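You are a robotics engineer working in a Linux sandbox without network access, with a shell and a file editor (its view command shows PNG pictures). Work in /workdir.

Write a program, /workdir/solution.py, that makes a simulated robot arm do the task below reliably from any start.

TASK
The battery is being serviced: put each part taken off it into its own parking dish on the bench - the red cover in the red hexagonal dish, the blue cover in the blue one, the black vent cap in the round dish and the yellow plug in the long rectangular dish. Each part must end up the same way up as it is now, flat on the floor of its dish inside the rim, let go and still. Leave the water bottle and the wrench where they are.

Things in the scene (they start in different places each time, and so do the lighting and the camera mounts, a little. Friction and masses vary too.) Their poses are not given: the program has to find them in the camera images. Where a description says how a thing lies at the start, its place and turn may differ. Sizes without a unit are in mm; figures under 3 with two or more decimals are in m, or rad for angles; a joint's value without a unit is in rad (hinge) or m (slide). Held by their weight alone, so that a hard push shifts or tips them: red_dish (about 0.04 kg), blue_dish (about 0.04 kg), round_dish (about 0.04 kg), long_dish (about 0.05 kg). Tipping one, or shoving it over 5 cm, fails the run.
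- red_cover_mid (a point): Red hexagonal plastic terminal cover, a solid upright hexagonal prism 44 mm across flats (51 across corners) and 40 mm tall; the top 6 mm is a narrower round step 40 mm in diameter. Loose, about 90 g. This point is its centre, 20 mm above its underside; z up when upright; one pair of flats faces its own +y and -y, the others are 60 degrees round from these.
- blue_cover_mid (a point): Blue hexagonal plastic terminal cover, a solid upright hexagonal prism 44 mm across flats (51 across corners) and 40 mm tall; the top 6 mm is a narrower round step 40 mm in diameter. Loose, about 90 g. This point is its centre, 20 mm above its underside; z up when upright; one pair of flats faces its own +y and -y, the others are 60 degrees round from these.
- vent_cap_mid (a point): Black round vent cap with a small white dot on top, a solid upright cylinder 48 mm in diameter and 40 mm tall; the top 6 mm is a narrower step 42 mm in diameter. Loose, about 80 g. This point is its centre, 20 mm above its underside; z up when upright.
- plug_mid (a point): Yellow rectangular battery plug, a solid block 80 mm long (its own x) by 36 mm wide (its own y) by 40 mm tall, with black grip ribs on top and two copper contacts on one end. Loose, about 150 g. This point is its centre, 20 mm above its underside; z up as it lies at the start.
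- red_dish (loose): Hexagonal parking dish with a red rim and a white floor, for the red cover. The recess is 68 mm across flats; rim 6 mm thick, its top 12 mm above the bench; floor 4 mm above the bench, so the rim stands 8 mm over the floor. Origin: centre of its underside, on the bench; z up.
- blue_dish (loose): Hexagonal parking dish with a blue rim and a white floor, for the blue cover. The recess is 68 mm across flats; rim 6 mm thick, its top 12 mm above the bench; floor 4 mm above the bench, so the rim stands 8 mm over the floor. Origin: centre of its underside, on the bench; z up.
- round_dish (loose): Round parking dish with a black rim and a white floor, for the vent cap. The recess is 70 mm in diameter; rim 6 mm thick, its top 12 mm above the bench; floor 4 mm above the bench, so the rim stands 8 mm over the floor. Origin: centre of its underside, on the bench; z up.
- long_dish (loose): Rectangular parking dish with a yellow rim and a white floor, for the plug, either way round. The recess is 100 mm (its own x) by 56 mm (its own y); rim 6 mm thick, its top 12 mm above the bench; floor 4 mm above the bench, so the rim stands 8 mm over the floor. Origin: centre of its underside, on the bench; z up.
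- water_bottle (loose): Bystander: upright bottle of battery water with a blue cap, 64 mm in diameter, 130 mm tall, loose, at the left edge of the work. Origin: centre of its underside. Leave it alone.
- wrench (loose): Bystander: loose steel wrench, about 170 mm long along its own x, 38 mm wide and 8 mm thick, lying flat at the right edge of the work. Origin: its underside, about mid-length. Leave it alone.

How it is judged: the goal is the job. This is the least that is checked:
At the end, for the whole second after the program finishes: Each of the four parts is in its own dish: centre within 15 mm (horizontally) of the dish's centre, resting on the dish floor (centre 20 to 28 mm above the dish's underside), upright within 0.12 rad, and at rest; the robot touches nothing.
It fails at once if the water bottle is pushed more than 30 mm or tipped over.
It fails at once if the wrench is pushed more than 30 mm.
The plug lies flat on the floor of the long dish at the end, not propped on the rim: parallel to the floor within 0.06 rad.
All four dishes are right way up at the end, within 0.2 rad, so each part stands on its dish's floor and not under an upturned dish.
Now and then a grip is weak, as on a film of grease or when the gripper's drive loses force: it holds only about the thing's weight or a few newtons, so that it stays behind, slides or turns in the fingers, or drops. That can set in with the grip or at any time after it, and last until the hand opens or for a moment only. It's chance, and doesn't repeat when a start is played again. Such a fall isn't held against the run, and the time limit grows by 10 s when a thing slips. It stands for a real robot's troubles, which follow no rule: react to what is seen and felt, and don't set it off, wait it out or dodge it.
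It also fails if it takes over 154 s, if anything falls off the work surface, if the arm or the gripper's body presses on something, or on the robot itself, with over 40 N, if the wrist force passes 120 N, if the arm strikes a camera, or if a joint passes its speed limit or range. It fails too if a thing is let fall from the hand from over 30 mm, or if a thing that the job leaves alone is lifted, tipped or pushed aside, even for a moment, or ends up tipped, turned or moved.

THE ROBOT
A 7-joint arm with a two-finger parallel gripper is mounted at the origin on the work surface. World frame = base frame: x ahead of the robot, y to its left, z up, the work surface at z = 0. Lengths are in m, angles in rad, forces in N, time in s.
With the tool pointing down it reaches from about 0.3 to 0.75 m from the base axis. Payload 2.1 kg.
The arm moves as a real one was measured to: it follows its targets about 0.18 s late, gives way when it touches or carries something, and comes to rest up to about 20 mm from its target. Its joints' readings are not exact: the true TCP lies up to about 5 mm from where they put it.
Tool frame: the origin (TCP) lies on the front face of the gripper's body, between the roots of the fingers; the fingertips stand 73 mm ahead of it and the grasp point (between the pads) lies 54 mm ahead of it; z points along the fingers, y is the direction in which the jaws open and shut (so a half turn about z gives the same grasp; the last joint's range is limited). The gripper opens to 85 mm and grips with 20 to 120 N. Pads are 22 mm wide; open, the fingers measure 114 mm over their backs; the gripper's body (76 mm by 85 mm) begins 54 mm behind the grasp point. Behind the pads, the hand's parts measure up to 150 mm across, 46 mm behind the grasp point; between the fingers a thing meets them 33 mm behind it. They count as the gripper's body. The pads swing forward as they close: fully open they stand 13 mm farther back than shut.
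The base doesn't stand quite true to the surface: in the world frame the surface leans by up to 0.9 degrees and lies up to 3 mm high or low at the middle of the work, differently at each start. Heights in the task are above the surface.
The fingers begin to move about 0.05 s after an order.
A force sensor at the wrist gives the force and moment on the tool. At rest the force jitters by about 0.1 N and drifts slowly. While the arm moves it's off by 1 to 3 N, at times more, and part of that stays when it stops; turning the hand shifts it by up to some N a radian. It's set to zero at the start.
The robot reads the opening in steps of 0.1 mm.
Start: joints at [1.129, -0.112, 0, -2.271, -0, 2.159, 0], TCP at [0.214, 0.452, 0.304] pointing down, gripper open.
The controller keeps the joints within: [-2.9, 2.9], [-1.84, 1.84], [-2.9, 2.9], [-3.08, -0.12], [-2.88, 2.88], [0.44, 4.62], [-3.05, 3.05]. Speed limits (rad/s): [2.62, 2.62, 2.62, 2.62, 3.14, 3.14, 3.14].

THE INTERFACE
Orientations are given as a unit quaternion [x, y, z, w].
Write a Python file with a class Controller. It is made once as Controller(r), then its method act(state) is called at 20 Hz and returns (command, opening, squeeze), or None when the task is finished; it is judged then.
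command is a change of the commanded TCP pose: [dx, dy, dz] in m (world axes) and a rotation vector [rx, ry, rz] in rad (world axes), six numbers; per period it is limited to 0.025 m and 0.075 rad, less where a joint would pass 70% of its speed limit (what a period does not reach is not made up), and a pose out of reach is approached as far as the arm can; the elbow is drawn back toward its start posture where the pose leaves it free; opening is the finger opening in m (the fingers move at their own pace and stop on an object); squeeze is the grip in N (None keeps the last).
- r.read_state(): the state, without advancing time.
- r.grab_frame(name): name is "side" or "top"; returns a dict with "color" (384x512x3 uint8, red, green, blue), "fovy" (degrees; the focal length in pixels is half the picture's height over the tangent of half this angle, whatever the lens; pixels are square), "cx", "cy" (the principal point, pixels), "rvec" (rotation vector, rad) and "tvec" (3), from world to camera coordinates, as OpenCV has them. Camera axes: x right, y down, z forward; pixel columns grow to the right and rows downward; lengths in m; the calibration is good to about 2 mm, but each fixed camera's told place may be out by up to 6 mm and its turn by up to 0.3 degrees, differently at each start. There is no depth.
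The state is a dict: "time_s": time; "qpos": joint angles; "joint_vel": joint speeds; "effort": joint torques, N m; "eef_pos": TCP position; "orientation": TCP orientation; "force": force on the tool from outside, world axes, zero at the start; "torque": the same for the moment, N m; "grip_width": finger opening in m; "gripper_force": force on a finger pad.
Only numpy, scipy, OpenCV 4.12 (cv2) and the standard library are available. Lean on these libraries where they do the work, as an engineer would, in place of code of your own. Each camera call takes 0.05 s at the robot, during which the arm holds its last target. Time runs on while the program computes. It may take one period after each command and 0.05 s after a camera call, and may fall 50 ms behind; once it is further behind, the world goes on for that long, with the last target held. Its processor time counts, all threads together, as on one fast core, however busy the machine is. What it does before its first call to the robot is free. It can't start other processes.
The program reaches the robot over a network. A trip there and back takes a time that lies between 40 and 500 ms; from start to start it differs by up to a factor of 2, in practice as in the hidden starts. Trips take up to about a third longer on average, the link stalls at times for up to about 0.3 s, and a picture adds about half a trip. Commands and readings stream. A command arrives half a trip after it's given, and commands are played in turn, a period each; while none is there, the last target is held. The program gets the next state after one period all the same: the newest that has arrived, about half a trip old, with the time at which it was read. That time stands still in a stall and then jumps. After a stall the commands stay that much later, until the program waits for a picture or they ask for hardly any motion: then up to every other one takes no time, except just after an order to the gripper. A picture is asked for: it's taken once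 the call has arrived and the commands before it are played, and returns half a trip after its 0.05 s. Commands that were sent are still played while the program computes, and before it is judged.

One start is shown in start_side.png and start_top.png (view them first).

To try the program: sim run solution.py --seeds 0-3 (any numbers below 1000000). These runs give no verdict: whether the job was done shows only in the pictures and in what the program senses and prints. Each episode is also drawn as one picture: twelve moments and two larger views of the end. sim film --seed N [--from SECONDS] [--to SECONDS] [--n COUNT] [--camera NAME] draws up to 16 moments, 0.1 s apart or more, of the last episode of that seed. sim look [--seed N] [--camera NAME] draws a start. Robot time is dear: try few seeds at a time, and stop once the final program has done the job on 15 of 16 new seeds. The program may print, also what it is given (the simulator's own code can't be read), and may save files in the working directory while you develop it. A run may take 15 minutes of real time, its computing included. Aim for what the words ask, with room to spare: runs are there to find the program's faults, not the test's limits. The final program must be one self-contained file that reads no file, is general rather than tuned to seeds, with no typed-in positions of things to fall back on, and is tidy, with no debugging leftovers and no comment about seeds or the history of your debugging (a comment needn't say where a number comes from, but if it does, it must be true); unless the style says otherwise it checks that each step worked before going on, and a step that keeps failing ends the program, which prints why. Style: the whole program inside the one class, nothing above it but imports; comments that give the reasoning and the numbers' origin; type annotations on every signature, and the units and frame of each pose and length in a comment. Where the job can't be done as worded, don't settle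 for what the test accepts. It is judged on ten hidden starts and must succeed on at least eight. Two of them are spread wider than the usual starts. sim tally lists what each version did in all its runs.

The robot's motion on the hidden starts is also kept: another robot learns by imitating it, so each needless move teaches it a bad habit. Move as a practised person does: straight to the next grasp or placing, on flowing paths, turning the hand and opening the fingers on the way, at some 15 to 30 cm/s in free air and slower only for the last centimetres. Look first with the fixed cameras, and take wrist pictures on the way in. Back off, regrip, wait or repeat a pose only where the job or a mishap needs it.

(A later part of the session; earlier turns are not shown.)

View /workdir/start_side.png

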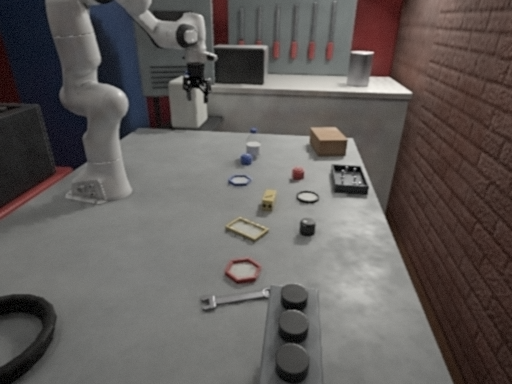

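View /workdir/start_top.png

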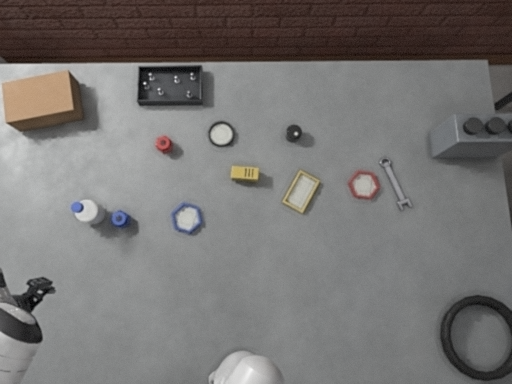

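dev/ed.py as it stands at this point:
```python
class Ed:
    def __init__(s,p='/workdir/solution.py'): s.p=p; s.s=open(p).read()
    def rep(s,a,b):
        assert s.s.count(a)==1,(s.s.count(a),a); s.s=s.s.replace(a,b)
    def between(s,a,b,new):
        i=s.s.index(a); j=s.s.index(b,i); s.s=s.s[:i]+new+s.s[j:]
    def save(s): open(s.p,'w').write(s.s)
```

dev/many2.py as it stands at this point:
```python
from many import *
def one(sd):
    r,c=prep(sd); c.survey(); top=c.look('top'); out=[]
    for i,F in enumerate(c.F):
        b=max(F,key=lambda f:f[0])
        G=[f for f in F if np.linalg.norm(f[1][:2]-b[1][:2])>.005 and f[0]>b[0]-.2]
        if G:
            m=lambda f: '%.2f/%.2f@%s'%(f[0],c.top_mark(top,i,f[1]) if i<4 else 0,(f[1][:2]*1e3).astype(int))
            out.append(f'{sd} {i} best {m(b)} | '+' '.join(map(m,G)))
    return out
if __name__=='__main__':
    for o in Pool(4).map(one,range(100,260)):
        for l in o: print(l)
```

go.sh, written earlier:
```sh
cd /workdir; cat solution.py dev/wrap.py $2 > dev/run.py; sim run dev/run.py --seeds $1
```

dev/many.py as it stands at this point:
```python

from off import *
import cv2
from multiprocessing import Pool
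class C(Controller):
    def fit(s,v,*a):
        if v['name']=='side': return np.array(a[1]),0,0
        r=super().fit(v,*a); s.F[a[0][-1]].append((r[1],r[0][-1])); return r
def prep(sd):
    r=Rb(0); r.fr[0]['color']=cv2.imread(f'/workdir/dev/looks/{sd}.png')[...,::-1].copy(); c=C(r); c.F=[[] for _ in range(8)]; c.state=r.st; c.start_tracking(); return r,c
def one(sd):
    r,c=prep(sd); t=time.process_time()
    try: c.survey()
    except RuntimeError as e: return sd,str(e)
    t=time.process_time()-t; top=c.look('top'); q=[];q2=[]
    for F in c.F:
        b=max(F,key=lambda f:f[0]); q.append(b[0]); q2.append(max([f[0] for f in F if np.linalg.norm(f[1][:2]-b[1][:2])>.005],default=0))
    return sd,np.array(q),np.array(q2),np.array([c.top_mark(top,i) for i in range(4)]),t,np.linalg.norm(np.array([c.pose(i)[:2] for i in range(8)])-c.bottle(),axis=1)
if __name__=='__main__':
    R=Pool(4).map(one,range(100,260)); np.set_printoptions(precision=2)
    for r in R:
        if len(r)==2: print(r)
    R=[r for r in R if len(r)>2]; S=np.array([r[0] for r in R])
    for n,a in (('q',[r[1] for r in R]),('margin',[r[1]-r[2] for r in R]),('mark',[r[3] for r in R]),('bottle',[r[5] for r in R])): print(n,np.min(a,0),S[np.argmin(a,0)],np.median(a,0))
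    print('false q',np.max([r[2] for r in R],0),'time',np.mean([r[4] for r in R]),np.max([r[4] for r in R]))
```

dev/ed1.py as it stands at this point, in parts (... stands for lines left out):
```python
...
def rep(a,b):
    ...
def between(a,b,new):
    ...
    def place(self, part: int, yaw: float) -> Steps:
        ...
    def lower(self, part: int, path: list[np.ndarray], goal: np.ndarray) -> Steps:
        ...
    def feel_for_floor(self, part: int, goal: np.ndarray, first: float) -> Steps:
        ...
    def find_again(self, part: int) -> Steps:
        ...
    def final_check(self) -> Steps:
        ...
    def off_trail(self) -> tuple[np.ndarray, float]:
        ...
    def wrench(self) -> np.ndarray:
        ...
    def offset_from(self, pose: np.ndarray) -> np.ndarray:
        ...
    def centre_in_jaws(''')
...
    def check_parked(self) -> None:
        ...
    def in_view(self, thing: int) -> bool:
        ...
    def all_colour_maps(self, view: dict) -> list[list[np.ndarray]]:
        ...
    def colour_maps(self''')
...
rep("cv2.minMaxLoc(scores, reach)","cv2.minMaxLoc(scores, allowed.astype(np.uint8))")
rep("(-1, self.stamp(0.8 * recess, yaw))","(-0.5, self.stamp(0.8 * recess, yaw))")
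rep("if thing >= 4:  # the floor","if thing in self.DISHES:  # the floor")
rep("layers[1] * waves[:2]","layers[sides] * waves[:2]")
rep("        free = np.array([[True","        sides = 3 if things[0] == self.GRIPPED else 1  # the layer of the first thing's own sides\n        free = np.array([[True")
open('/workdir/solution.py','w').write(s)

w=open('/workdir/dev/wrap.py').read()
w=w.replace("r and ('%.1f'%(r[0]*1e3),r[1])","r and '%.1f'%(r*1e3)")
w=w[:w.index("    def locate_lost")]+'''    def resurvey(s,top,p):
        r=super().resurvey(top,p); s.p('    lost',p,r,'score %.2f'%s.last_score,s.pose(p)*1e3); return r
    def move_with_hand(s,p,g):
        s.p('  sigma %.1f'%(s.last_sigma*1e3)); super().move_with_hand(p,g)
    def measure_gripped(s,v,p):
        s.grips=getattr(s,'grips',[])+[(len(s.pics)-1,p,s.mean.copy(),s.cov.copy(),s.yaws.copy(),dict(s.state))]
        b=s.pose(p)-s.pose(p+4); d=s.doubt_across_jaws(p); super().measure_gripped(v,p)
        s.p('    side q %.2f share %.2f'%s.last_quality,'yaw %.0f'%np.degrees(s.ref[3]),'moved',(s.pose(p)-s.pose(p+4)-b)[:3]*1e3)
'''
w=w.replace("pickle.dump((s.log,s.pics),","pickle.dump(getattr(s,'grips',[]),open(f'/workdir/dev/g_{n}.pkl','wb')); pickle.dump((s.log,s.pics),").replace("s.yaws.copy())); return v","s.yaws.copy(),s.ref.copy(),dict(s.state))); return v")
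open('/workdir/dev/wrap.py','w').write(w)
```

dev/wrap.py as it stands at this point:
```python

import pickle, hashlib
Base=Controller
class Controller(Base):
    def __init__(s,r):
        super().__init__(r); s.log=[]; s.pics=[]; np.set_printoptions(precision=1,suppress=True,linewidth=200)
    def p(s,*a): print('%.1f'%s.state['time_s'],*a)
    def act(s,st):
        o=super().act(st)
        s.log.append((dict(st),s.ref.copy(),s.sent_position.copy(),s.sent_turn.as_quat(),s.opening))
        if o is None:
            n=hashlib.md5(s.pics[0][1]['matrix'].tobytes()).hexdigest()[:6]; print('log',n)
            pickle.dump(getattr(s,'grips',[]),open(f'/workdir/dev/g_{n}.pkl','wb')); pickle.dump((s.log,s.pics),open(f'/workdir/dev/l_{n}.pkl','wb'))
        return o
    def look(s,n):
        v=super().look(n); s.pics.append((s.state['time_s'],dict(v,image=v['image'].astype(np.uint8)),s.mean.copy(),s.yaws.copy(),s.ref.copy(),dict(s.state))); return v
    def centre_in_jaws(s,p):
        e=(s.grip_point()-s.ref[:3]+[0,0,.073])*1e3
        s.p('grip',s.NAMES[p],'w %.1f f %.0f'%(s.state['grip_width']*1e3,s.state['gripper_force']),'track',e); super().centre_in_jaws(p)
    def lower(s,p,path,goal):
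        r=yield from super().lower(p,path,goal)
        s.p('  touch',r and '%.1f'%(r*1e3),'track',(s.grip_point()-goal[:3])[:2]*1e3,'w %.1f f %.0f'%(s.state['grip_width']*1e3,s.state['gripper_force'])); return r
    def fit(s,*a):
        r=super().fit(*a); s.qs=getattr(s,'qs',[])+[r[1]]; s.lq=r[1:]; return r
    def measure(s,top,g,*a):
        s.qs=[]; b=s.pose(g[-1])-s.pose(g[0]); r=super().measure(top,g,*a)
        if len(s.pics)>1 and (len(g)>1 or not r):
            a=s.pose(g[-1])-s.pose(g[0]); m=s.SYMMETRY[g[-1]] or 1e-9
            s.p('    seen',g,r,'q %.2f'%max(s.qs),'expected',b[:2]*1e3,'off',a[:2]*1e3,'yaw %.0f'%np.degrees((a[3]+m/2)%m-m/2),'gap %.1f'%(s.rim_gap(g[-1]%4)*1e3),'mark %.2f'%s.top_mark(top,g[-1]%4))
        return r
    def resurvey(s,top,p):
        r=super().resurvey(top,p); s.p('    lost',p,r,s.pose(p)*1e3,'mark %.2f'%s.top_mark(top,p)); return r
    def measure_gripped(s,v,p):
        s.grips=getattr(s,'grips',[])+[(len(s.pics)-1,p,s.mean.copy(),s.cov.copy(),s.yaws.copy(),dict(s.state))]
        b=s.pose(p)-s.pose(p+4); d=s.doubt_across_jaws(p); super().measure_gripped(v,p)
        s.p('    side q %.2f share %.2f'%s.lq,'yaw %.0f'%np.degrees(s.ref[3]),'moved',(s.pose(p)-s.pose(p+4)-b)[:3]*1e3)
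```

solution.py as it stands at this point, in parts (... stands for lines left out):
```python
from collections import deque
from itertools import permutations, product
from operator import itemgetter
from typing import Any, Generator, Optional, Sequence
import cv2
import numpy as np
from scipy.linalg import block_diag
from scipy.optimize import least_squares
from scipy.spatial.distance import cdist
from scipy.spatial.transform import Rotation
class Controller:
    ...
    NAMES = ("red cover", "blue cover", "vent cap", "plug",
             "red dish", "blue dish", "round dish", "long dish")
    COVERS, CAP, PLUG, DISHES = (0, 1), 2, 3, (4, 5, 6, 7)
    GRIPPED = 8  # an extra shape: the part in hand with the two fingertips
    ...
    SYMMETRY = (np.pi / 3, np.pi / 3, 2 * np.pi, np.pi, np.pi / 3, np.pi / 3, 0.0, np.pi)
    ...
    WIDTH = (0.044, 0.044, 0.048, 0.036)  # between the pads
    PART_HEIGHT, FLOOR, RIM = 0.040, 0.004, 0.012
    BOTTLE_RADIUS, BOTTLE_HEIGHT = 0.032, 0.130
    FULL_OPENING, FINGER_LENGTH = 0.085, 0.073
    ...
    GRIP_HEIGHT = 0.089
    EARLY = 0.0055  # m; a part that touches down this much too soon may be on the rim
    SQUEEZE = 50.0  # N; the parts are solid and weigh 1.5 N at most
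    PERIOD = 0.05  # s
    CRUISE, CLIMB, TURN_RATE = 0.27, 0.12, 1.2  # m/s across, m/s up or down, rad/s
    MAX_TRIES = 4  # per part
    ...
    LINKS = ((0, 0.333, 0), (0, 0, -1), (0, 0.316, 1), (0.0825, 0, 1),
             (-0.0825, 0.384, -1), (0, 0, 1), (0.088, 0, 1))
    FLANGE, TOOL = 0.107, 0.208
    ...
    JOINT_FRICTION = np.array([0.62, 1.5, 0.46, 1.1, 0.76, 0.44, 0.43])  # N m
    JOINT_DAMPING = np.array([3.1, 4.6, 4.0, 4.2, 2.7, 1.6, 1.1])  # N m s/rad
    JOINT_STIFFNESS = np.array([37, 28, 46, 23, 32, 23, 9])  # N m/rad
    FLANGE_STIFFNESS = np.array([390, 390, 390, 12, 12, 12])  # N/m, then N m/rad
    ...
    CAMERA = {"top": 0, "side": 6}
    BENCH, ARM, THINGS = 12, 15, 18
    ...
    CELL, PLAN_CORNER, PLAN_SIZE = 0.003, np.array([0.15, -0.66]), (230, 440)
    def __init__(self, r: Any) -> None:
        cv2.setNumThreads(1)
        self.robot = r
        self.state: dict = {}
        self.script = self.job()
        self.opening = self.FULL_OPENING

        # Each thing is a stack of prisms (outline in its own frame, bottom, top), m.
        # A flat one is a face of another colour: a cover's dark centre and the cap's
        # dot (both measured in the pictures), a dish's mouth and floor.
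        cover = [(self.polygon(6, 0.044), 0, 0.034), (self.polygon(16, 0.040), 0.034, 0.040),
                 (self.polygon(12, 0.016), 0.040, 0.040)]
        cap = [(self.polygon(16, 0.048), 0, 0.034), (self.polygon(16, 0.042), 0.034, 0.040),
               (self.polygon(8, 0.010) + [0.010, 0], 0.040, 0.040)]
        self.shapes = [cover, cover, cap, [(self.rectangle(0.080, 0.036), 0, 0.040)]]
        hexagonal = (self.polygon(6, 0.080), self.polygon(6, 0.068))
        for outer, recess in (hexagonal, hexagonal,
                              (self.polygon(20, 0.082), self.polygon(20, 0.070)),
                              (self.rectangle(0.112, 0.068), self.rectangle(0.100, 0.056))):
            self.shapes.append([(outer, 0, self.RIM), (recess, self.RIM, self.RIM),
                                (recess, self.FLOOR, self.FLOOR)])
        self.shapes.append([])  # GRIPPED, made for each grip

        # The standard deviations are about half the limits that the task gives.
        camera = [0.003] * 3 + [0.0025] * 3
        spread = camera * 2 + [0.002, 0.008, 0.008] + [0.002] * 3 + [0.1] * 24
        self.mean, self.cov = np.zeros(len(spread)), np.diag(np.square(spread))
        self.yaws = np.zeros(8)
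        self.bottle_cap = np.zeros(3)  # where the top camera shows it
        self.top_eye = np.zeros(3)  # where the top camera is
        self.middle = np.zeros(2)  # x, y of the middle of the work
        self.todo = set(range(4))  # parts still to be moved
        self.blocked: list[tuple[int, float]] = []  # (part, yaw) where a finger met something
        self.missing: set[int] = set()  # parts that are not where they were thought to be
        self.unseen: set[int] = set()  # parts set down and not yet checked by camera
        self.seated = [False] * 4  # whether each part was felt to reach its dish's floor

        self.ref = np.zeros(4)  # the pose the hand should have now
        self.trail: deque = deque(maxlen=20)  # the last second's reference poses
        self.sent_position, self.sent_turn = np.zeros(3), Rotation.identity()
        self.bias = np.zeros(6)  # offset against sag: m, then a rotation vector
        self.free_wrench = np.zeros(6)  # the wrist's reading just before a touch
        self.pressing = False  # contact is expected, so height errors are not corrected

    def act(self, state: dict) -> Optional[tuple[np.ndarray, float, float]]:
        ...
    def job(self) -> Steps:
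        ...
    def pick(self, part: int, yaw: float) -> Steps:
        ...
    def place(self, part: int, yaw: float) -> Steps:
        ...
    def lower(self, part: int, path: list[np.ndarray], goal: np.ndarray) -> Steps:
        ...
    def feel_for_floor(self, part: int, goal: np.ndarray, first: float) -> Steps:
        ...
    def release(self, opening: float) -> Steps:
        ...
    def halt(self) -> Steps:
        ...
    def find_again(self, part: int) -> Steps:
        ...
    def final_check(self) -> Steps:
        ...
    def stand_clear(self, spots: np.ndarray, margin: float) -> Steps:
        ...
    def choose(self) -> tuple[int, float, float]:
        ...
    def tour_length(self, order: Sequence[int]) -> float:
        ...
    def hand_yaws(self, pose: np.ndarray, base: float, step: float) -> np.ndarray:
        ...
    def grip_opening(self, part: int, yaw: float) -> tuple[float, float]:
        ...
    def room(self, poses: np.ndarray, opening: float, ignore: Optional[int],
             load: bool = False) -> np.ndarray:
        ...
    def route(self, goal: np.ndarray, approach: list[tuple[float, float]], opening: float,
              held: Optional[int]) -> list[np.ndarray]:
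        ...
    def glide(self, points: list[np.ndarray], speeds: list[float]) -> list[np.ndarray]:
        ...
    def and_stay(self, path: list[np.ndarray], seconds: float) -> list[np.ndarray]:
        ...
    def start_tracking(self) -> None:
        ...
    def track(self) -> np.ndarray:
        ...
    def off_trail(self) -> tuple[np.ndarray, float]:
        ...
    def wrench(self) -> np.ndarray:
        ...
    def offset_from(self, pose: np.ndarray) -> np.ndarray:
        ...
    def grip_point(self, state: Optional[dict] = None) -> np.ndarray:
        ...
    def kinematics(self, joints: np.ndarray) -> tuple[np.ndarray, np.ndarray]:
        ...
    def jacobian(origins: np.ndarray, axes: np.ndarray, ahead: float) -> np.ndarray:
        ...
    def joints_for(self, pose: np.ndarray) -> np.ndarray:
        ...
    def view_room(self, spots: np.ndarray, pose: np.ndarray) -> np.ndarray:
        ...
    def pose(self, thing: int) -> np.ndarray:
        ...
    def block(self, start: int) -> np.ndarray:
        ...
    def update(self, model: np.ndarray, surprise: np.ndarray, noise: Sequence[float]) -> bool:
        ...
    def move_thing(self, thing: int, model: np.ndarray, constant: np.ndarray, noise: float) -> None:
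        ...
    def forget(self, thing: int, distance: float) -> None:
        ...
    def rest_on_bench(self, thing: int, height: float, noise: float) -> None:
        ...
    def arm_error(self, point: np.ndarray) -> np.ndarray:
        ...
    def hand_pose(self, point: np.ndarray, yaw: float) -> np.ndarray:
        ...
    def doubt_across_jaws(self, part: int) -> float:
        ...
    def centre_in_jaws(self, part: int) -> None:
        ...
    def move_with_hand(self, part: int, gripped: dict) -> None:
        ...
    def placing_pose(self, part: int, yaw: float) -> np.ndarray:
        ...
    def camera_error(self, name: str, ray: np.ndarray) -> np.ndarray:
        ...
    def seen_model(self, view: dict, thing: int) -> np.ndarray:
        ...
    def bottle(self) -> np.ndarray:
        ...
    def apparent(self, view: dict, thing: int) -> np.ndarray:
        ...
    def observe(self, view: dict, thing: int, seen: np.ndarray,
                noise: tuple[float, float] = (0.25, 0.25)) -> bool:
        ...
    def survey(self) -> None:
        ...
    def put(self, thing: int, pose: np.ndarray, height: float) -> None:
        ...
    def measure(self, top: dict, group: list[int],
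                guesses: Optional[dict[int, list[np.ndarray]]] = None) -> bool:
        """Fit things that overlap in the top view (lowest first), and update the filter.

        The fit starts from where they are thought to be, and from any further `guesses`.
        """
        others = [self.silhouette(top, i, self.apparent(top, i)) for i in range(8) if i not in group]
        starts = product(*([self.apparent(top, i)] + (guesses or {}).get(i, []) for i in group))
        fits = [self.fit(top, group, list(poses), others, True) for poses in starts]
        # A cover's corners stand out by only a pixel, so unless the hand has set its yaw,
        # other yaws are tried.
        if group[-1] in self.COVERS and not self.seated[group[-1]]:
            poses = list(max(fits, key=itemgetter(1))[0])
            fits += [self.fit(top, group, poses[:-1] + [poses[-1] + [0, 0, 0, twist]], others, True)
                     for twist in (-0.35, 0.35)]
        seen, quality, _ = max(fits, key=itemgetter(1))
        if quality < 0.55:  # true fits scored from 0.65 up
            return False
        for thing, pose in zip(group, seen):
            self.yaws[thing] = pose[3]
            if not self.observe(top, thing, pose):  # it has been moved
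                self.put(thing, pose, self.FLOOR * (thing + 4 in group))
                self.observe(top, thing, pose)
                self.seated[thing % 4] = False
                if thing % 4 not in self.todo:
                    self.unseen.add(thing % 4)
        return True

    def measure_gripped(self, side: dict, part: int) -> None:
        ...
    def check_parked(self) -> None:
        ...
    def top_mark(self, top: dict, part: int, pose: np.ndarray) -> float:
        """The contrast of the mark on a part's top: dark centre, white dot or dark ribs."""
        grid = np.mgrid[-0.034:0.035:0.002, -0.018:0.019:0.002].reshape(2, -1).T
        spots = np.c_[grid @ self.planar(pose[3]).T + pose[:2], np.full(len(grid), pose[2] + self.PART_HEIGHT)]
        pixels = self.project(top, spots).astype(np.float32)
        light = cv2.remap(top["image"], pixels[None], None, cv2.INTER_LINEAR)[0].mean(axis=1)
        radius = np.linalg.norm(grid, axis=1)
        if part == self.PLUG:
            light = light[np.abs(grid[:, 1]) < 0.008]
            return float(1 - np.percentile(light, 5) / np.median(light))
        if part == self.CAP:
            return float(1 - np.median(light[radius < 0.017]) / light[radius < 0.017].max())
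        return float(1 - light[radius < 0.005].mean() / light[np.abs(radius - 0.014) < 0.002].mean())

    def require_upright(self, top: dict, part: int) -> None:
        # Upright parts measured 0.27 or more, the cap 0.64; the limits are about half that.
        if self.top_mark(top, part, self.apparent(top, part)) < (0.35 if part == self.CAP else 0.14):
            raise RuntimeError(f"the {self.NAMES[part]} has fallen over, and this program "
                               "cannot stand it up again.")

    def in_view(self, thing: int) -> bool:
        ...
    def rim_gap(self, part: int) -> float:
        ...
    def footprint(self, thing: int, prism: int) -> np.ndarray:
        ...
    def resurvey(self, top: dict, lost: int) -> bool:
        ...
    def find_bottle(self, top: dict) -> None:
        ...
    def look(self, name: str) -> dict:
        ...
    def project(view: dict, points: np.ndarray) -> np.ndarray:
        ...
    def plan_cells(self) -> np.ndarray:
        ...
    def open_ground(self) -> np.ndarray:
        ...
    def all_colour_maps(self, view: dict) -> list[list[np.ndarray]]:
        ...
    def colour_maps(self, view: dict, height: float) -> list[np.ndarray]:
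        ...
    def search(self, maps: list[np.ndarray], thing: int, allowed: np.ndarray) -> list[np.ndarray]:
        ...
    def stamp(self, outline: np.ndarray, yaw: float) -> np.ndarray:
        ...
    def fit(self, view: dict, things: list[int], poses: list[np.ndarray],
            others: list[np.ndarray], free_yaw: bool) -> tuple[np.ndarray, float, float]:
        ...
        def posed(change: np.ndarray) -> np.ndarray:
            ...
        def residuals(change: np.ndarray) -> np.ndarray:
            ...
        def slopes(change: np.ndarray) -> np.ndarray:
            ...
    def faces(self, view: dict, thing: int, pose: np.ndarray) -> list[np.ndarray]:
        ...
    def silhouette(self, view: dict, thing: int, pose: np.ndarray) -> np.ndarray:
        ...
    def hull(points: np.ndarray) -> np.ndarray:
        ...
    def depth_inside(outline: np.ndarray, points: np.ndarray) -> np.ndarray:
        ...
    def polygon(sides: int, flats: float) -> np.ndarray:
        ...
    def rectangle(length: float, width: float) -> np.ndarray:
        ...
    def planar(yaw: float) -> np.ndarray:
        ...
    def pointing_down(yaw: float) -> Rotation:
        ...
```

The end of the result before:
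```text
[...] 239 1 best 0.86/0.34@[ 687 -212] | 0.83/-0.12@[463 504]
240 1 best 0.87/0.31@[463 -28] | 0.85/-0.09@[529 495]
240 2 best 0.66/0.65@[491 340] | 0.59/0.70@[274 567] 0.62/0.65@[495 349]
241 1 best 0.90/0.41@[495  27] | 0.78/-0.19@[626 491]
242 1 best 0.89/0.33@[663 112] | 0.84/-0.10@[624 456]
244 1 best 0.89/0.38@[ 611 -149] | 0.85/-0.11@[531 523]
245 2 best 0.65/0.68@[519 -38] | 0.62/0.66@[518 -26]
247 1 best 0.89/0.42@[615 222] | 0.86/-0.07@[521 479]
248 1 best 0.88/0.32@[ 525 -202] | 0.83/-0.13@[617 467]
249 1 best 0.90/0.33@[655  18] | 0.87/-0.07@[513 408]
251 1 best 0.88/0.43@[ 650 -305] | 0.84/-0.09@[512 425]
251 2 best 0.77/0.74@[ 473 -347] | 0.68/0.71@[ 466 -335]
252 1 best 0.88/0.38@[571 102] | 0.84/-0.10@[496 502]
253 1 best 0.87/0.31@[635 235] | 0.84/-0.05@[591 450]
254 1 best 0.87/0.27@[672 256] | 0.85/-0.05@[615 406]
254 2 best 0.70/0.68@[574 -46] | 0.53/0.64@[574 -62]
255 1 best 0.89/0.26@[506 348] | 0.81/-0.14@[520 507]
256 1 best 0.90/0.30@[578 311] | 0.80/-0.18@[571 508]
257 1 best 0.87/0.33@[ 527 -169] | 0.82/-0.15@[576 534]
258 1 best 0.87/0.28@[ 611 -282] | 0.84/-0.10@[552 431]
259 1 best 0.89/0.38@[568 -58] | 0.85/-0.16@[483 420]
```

```bash
cd /workdir/dev; cat > e21.py <<'E'
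from ed import Ed
e=Ed()
e.rep('''        if group[-1] in self.COVERS and not self.seated[group[-1]]:
            poses = list(max(fits, key=itemgetter(1))[0])
            fits += [self.fit(top, group, poses[:-1] + [poses[-1] + [0, 0, 0, twist]], others, True)
                     for twist in (-0.35, 0.35)]
''','''        if group[-1] in self.COVERS and not self.seated[group[-1]]:
            # The bottle's cap fits a cover's outline as well, but it has no dark centre.
            best = max(fits, key=lambda fit: fit[1] + self.top_mark(top, group[-1], fit[0][-1]))
            poses = list(best[0])
            fits = [best] + [self.fit(top, group, poses[:-1] + [poses[-1] + [0, 0, 0, twist]],
                                      others, True) for twist in (-0.35, 0.35)]
''')
e.save()
E
python3 e21.py
cat > crop.py <<'E'
from many import *
import sys
tiles=[]
for a in sys.argv[1:]:
    sd,i=map(int,a.split(':')); r,c=prep(sd); c.survey(); top=c.look('top'); p=c.apparent(top,i)
    u=c.project(top,p[:3]+[0,0,.02]); x0,y0=(u-25).astype(int); im=top['image'][y0:y0+50,x0:x0+50].astype(np.uint8)
    im=cv2.resize(im,None,fx=6,fy=6,interpolation=cv2.INTER_CUBIC); im=((im/255.)**.7*255).astype(np.uint8); raw=im.copy()
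    for f in c.faces(top,i,p): cv2.polylines(im,[((f-[x0,y0]+.5)*6-.5).round().astype(np.int32)],True,(0,255,0),1)
    cv2.putText(im,a+' %.2f'%c.top_mark(top,i%4,p),(3,15),0,.5,(255,255,0)); tiles.append(np.vstack([raw,im]))
cv2.imwrite('m.png',np.hstack(tiles)[...,::-1])
E
python3 crop.py 116:1 205:1 229:2 245:2 240:2 152:2
```

View /workdir/dev/m.png

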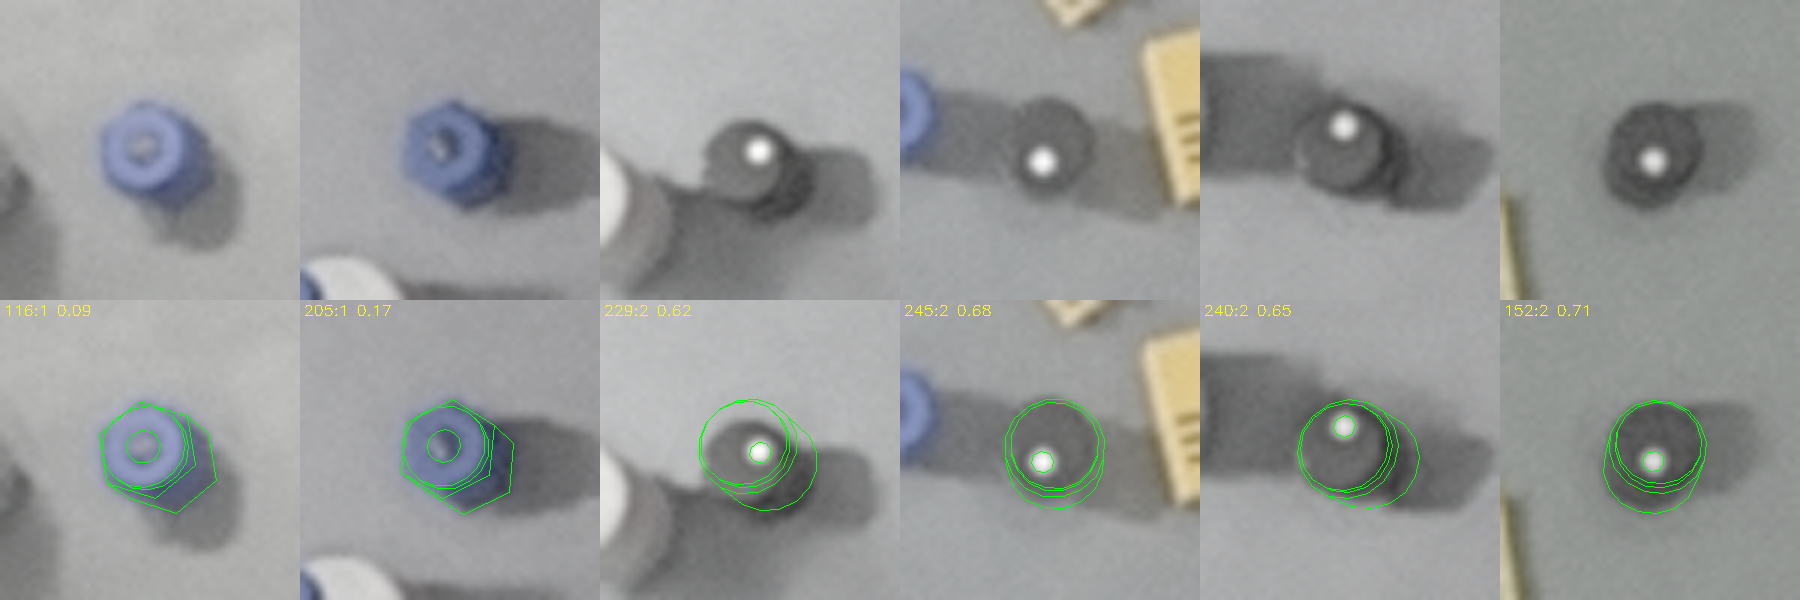

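```bash
cd /workdir/dev; cat > e22.py <<'E'
from ed import Ed
e=Ed()
e.between("        # A cover's corners stand out by only a pixel","        seen, quality, _ = max(fits",'''        last = group[-1]
        if last in self.COVERS:  # the bottle's cap fits their outline too, but has no stud
            fits = [max(fits, key=lambda fit: fit[1] + self.top_mark(top, last, fit[0][-1]))]
        # A cover's corners stand out by only a pixel, and the cap's edge far less than its
        # dot, so the fit is tried again from turns about the mark on top.
        if last == self.CAP or (last in self.COVERS and not self.seated[last]):
            *below, pose = max(fits, key=itemgetter(1))[0]
            mark = self.shapes[last][2][0].mean(axis=0)
            for twist in np.array([-1, 1]) * (1.0 if last == self.CAP else 0.35):
                swing = (self.planar(pose[3]) - self.planar(pose[3] + twist)) @ mark
                fits.append(self.fit(top, group, below + [pose + [*swing, 0, twist]], others, True))
''')
e.rep('''        light = cv2.remap(top["image"], pixels[None], None, cv2.INTER_LINEAR)[0].mean(axis=1)
''','''        # The brightest channel is the part's own colour, which a grey mark lacks even in glare.
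        light = cv2.remap(top["image"], pixels[None], None, cv2.INTER_LINEAR)[0].max(axis=1)
''')
e.save()
E
python3 e22.py; sed -i 's/c.top_mark(top,i) for/c.top_mark(top,i,c.apparent(top,i)) for/' many.py; OMP_NUM_THREADS=1 python3 many.py;  OMP_NUM_THREADS=1 python3 many2.py > o.txt; grep ' 1 best' o.txt | awk '{split($4,a,"[/@]"); print a[2]}' | sort -n | sed -n '1,8p' | xargs;  grep ' 1 best' o.txt | sed 's/.*| //' | awk '{split($1,a,"[/@]"); print a[2]}' | sort -n | tail -8 | xargs; python3 crop.py 116:1 205:1 229:2 245:2 240:2 152:2
```

View /workdir/dev/m.png

```text
q [0.81 0.84 0.65 0.78 0.74 0.67 0.74 0.66] [173 177 229 202 142 150 258 143] [0.9  0.89 0.8  0.82 0.85 0.84 0.84 0.82]
margin [0.81 0.01 0.   0.04 0.74 0.67 0.74 0.66] [173 177 229 121 142 150 258 143] [0.9  0.05 0.29 0.82 0.85 0.84 0.84 0.82]
mark [0.28 0.16 0.49 0.21] [155 116 177 133] [0.4  0.37 0.7  0.29]
bottle [0.09 0.09 0.08 0.12 0.11 0.1  0.11 0.1 ] [154 182 229 213 148 150 170 181] [0.45 0.46 0.44 0.42 0.43 0.47 0.43 0.43]
false q [0.   0.87 0.71 0.79 0.   0.   0.   0.  ] time 0.59126764205 0.9630173689999999
-0.22 -0.21 -0.21 0.16 0.23 0.28 0.28 0.29
-0.16 -0.16 -0.15 -0.13 -0.13 0.27 0.32 0.42
```

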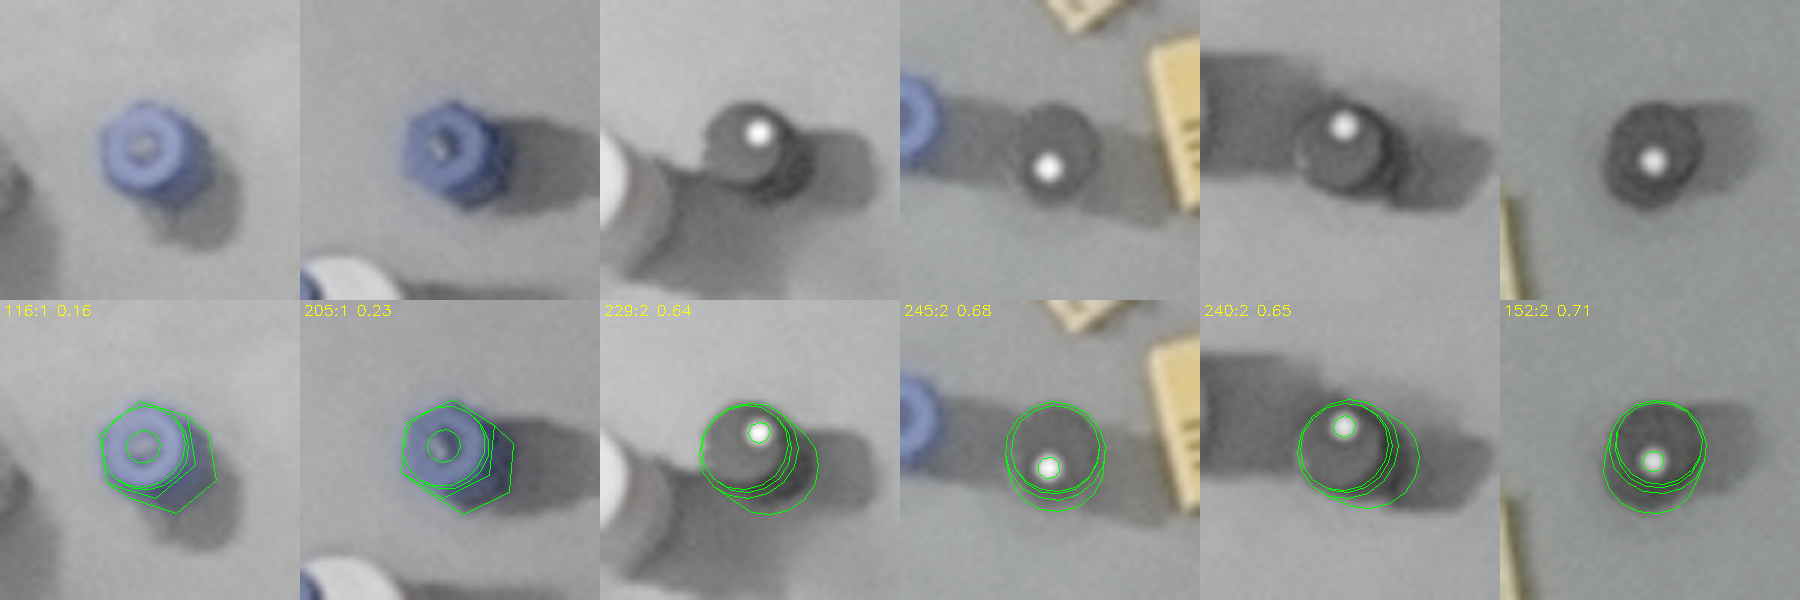

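```bash
cd /workdir/dev; cat > gal.py <<'E'
from many import *
import sys
I=int(sys.argv[1])
def one(sd):
    i=I; r,c=prep(sd); c.survey(); top=c.look('top'); p=c.apparent(top,i)
    u=c.project(top,p[:3]+[0,0,.02]); x0,y0=(u-16).astype(int); im=top['image'][y0:y0+32,x0:x0+32].astype(np.uint8)
    im=cv2.resize(im,None,fx=6,fy=6,interpolation=cv2.INTER_CUBIC); im=np.clip((im/np.percentile(im,90))*200,0,255).astype(np.uint8)
    F=c.faces(top,i,p)
    for f in (F[0],F[3]):
        for q in ((f-[x0,y0]+.5)*6-.5).round().astype(int): cv2.circle(im,tuple(map(int,q)),1,(0,255,0),-1)
    q=max(f[0] for f in c.F[i]); cv2.putText(im,'%d %.2f'%(sd,q),(3,15),0,.5,(255,255,0)); return q,im
if __name__=='__main__':
    R=sorted(Pool(4).map(one,range(100,260)),key=lambda r:r[0])[:40]
    cv2.imwrite('m.png',np.vstack([np.hstack([r[1] for r in R[k:k+8]]) for k in range(0,40,8)])[...,::-1])
E
OMP_NUM_THREADS=1 python3 gal.py 2
```

View /workdir/dev/m.png

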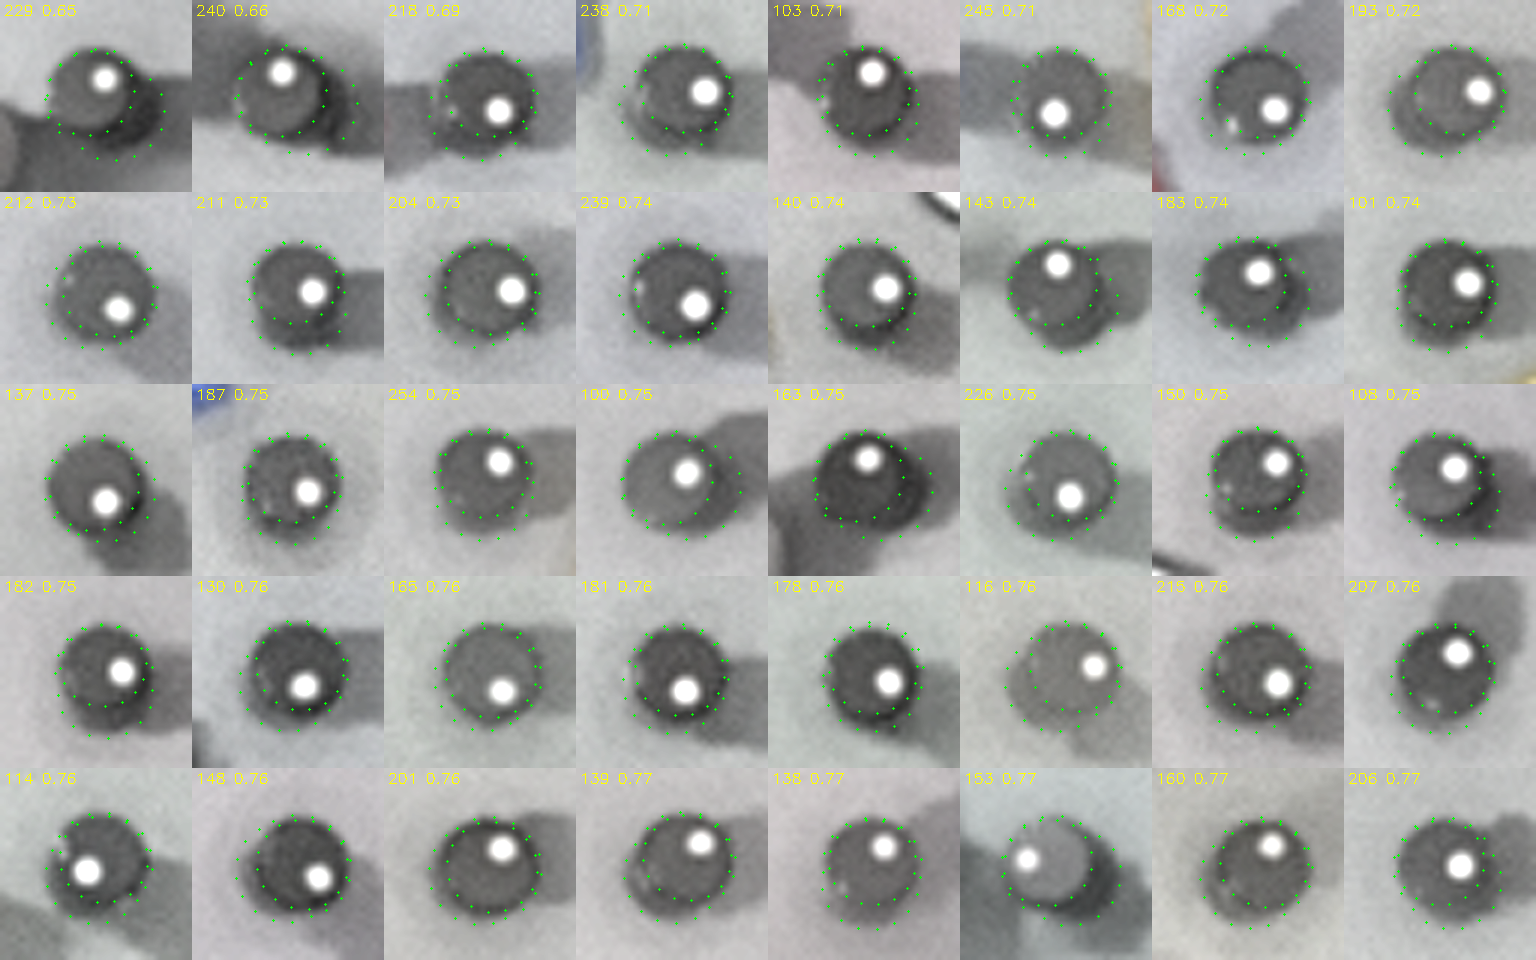

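```bash
cd /workdir/dev; cat > e23.py <<'E'
from ed import Ed
e=Ed()
e.rep('''        # Upright parts measured 0.27 or more, the cap 0.64; the limits are about half that.
''','''        # Upright parts measured 0.16 or more, the cap 0.49; the limits lie a good way below.
''')
e.rep("(0.35 if part == self.CAP else 0.14)","(0.3 if part == self.CAP else 0.1)")
e.rep("a cover's dark centre and the cap's","a cover's grey stud and the cap's")
e.rep("dark centre, white dot or dark ribs","grey stud, white dot or dark ribs")
e.save()
w=Ed('/workdir/dev/wrap.py')
w.rep("s.top_mark(top,g[-1]%4))","s.top_mark(top,g[-1]%4,s.apparent(top,g[-1]%4)))")
w.rep("s.top_mark(top,p))","s.top_mark(top,p,s.apparent(top,p)))")
w.save()
E
python3 e23.py; OMP_NUM_THREADS=1 python3 off.py | cut -c1-200 | head -8; sh go.sh 11-13
```

```text
seed 11: ran (37.28 s, 1.09 s of it while the program computed)
  peaks (forces smoothed over 0.04 s; joint_speed as a share of its limit): {'wrist_N': 10.23, 'joint_speed': 0.31}
  printed:
    6.1 grip red cover w 42.7 f 54 track [ 0.2  1.4 -2.3]
    6.1     side q 0.81 share 0.63 yaw 62 moved [-2.8  1.5  0.1]
    8.8   touch -0.1 track [ 0.8 -0.2] w 42.7 f 54
    12.3     seen [4, 0] True q 0.76 expected [ 0.8 -0.2] off [-2.9  3.2] yaw -8 gap 6.6 mark 0.40
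    12.9 grip blue cover w 42.7 f 53 track [0.4 1.7 1.9]
    15.7   touch -2.2 track [ 0.5 -0.8] w 42.7 f 53
    19.3     seen [5, 1] True q 0.75 expected [ 0.4 -0.7] off [-0.7 -0.7] yaw -3 gap 10.5 mark 0.40
    20.0 grip vent cap w 46.0 f 51 track [1.3 1.1 0.8]
    24.3   touch -2.1 track [ 1.5 -0.8] w 46.0 f 52
    28.2     seen [6, 2] True q 0.65 expected [ 1.4 -1.1] off [ 1.7 -6.5] yaw -162 gap 4.1 mark 0.71
    28.9 grip plug w 35.1 f 52 track [0.4 1.8 0.1]
    33.2   touch -1.2 track [ 0.4 -0.1] w 35.1 f 51
    35.5     seen [7, 3] True q 0.77 expected [ 0.3 -0.1] off [-1.   3.7] yaw -0 gap 6.9 mark 0.35
    Done: all four parts were seen in their dishes.
    log 02011f
seed 12: ran (34.11 s, 0.99 s of it while the program computed)
  peaks (forces smoothed over 0.04 s; joint_speed as a share of its limit): {'wrist_N': 9.62, 'joint_speed': 0.49}
  printed:
    4.9 grip vent cap w 46.3 f 52 track [-0.4  1.  -2.3]
    4.9     side q 0.77 share 0.66 yaw 80 moved [-4.   0.8 -0.3]
    9.1   touch 1.7 track [1.3 2.7] w 47.4 f 15
    12.4     seen [6, 2] True q 0.70 expected [1.3 3.1] off [1.7 7.7] yaw 14 gap 2.6 mark 0.69
    13.1 grip blue cover w 42.9 f 53 track [0.5 1.8 0.2]
    16.1   touch -2.8 track [ 0.5 -0. ] w 43.3 f 33
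    19.3 grip red cover w 42.9 f 53 track [ 1.9 -0.   1.8]
    23.2   touch -1.6 track [ 1.2 -0.2] w 42.9 f 53
    26.5     seen [4, 0] True q 0.78 expected [ 1.1 -0.4] off [0.3 2.7] yaw 2 gap 8.8 mark 0.35
    27.1 grip plug w 35.2 f 52 track [0.9 1.7 0.7]
    29.8   touch -1.1 track [ 2.3 -1.7] w 35.2 f 53
    32.2     seen [5, 1] True q 0.76 expected [-0.5  0.3] off [ 0.8 -2.3] yaw -3 gap 9.0 mark 0.41
    32.2     seen [7, 3] True q 0.78 expected [ 3.5 -2. ] off [0.9 0.2] yaw -1 gap 8.7 mark 0.24
    Done: all four parts were seen in their dishes.
    log 9579d6
seed 13: ran (36.01 s, 1.06 s of it while the program computed)
  peaks (forces smoothed over 0.04 s; joint_speed as a share of its limit): {'wrist_N': 8.47, 'joint_speed': 0.38}
  printed:
    5.8 grip red cover w 42.9 f 53 track [-1.1  1.5 -3.4]
    5.8     side q 0.89 share 0.62 yaw 99 moved [1.7 0.3 0.1]
    8.8   touch 0.8 track [1.1 0.3] w 42.9 f 53
    12.3 grip blue cover w 42.9 f 53 track [1.5 0.1 0.3]
    15.8   touch -2.8 track [2.1 0.7] w 42.9 f 53
    19.1     seen [4, 0] True q 0.79 expected [1.6 0.6] off [4.5 2.1] yaw 4 gap 6.3 mark 0.39
    19.1     seen [5, 1] True q 0.76 expected [4.8 2.6] off [6.7 0.8] yaw 3 gap 5.2 mark 0.35
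    19.7 grip plug w 35.2 f 51 track [ 1.2 -1.3 -0.6]
    23.7   touch -0.2 track [0.6 1. ] w 35.2 f 52
    27.6 grip vent cap w 46.2 f 51 track [1.8 1.2 2.8]
    31.4   touch -2.4 track [ 2.  -0.3] w 46.2 f 52
    33.9     seen [6, 2] True q 0.69 expected [ 2.  -0.5] off [ 3.7 -1. ] yaw -78 gap 6.7 mark 0.67
    33.9     seen [7, 3] True q 0.80 expected [0.2 1.3] off [-2.7  2.5] yaw -1 gap 6.3 mark 0.27
    Done: all four parts were seen in their dishes.
    log 8d6e31
seed 11 drawn, picture: /workdir/pics/film_30_11.png
seed 12 drawn, picture: /workdir/pics/film_30_12.png
seed 13 drawn, picture: /workdir/pics/film_30_13.png
3 run
Traceback (most recent call last):
  File "/workdir/dev/off.py", line 19, in <module>
    C.nis=[]; C.q=[]; t=time.process_time(); c=make(sd,C); t1=time.process_time(); ch=c.choose(); t2=time.process_time()
                                               ~~~~^^^^^^
  File "/workdir/dev/off.py", line 9, in make
    r=Rb(sd); c=C(r); c.state=r.st; c.start_tracking(); c.survey(); return c
                                                        ~~~~~~~~^^
  File "/workdir/solution.py", line 766, in survey
    self.put(thing, poses.pop(0), 0.0)
    ~~~~~~~~^^^^^^^^^^^^^^^^^^^^^^^^^^
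  File "/workdir/solution.py", line 792, in put
    self.rest_on_bench(thing, height, 0.0002)
    ~~~~~~~~~~~~~~~~~~^^^^^^^^^^^^^^^^^^^^^^^
  File "/workdir/solution.py", line 673, in rest_on_bench
    self.update(model, height - model @ self.mean, [noise])
    ~~~~~~~~~~~^^^^^^^^^^^^^^^^^^^^^^^^^^^^^^^^^^^^^^^^^^^^
  File "/workdir/dev/off.py", line 13, in update
    sp=m@s.cov@m.T+n*n*np.eye(len(m));
                   ~^~
TypeError: can't multiply sequence by non-int of type 'list'
```

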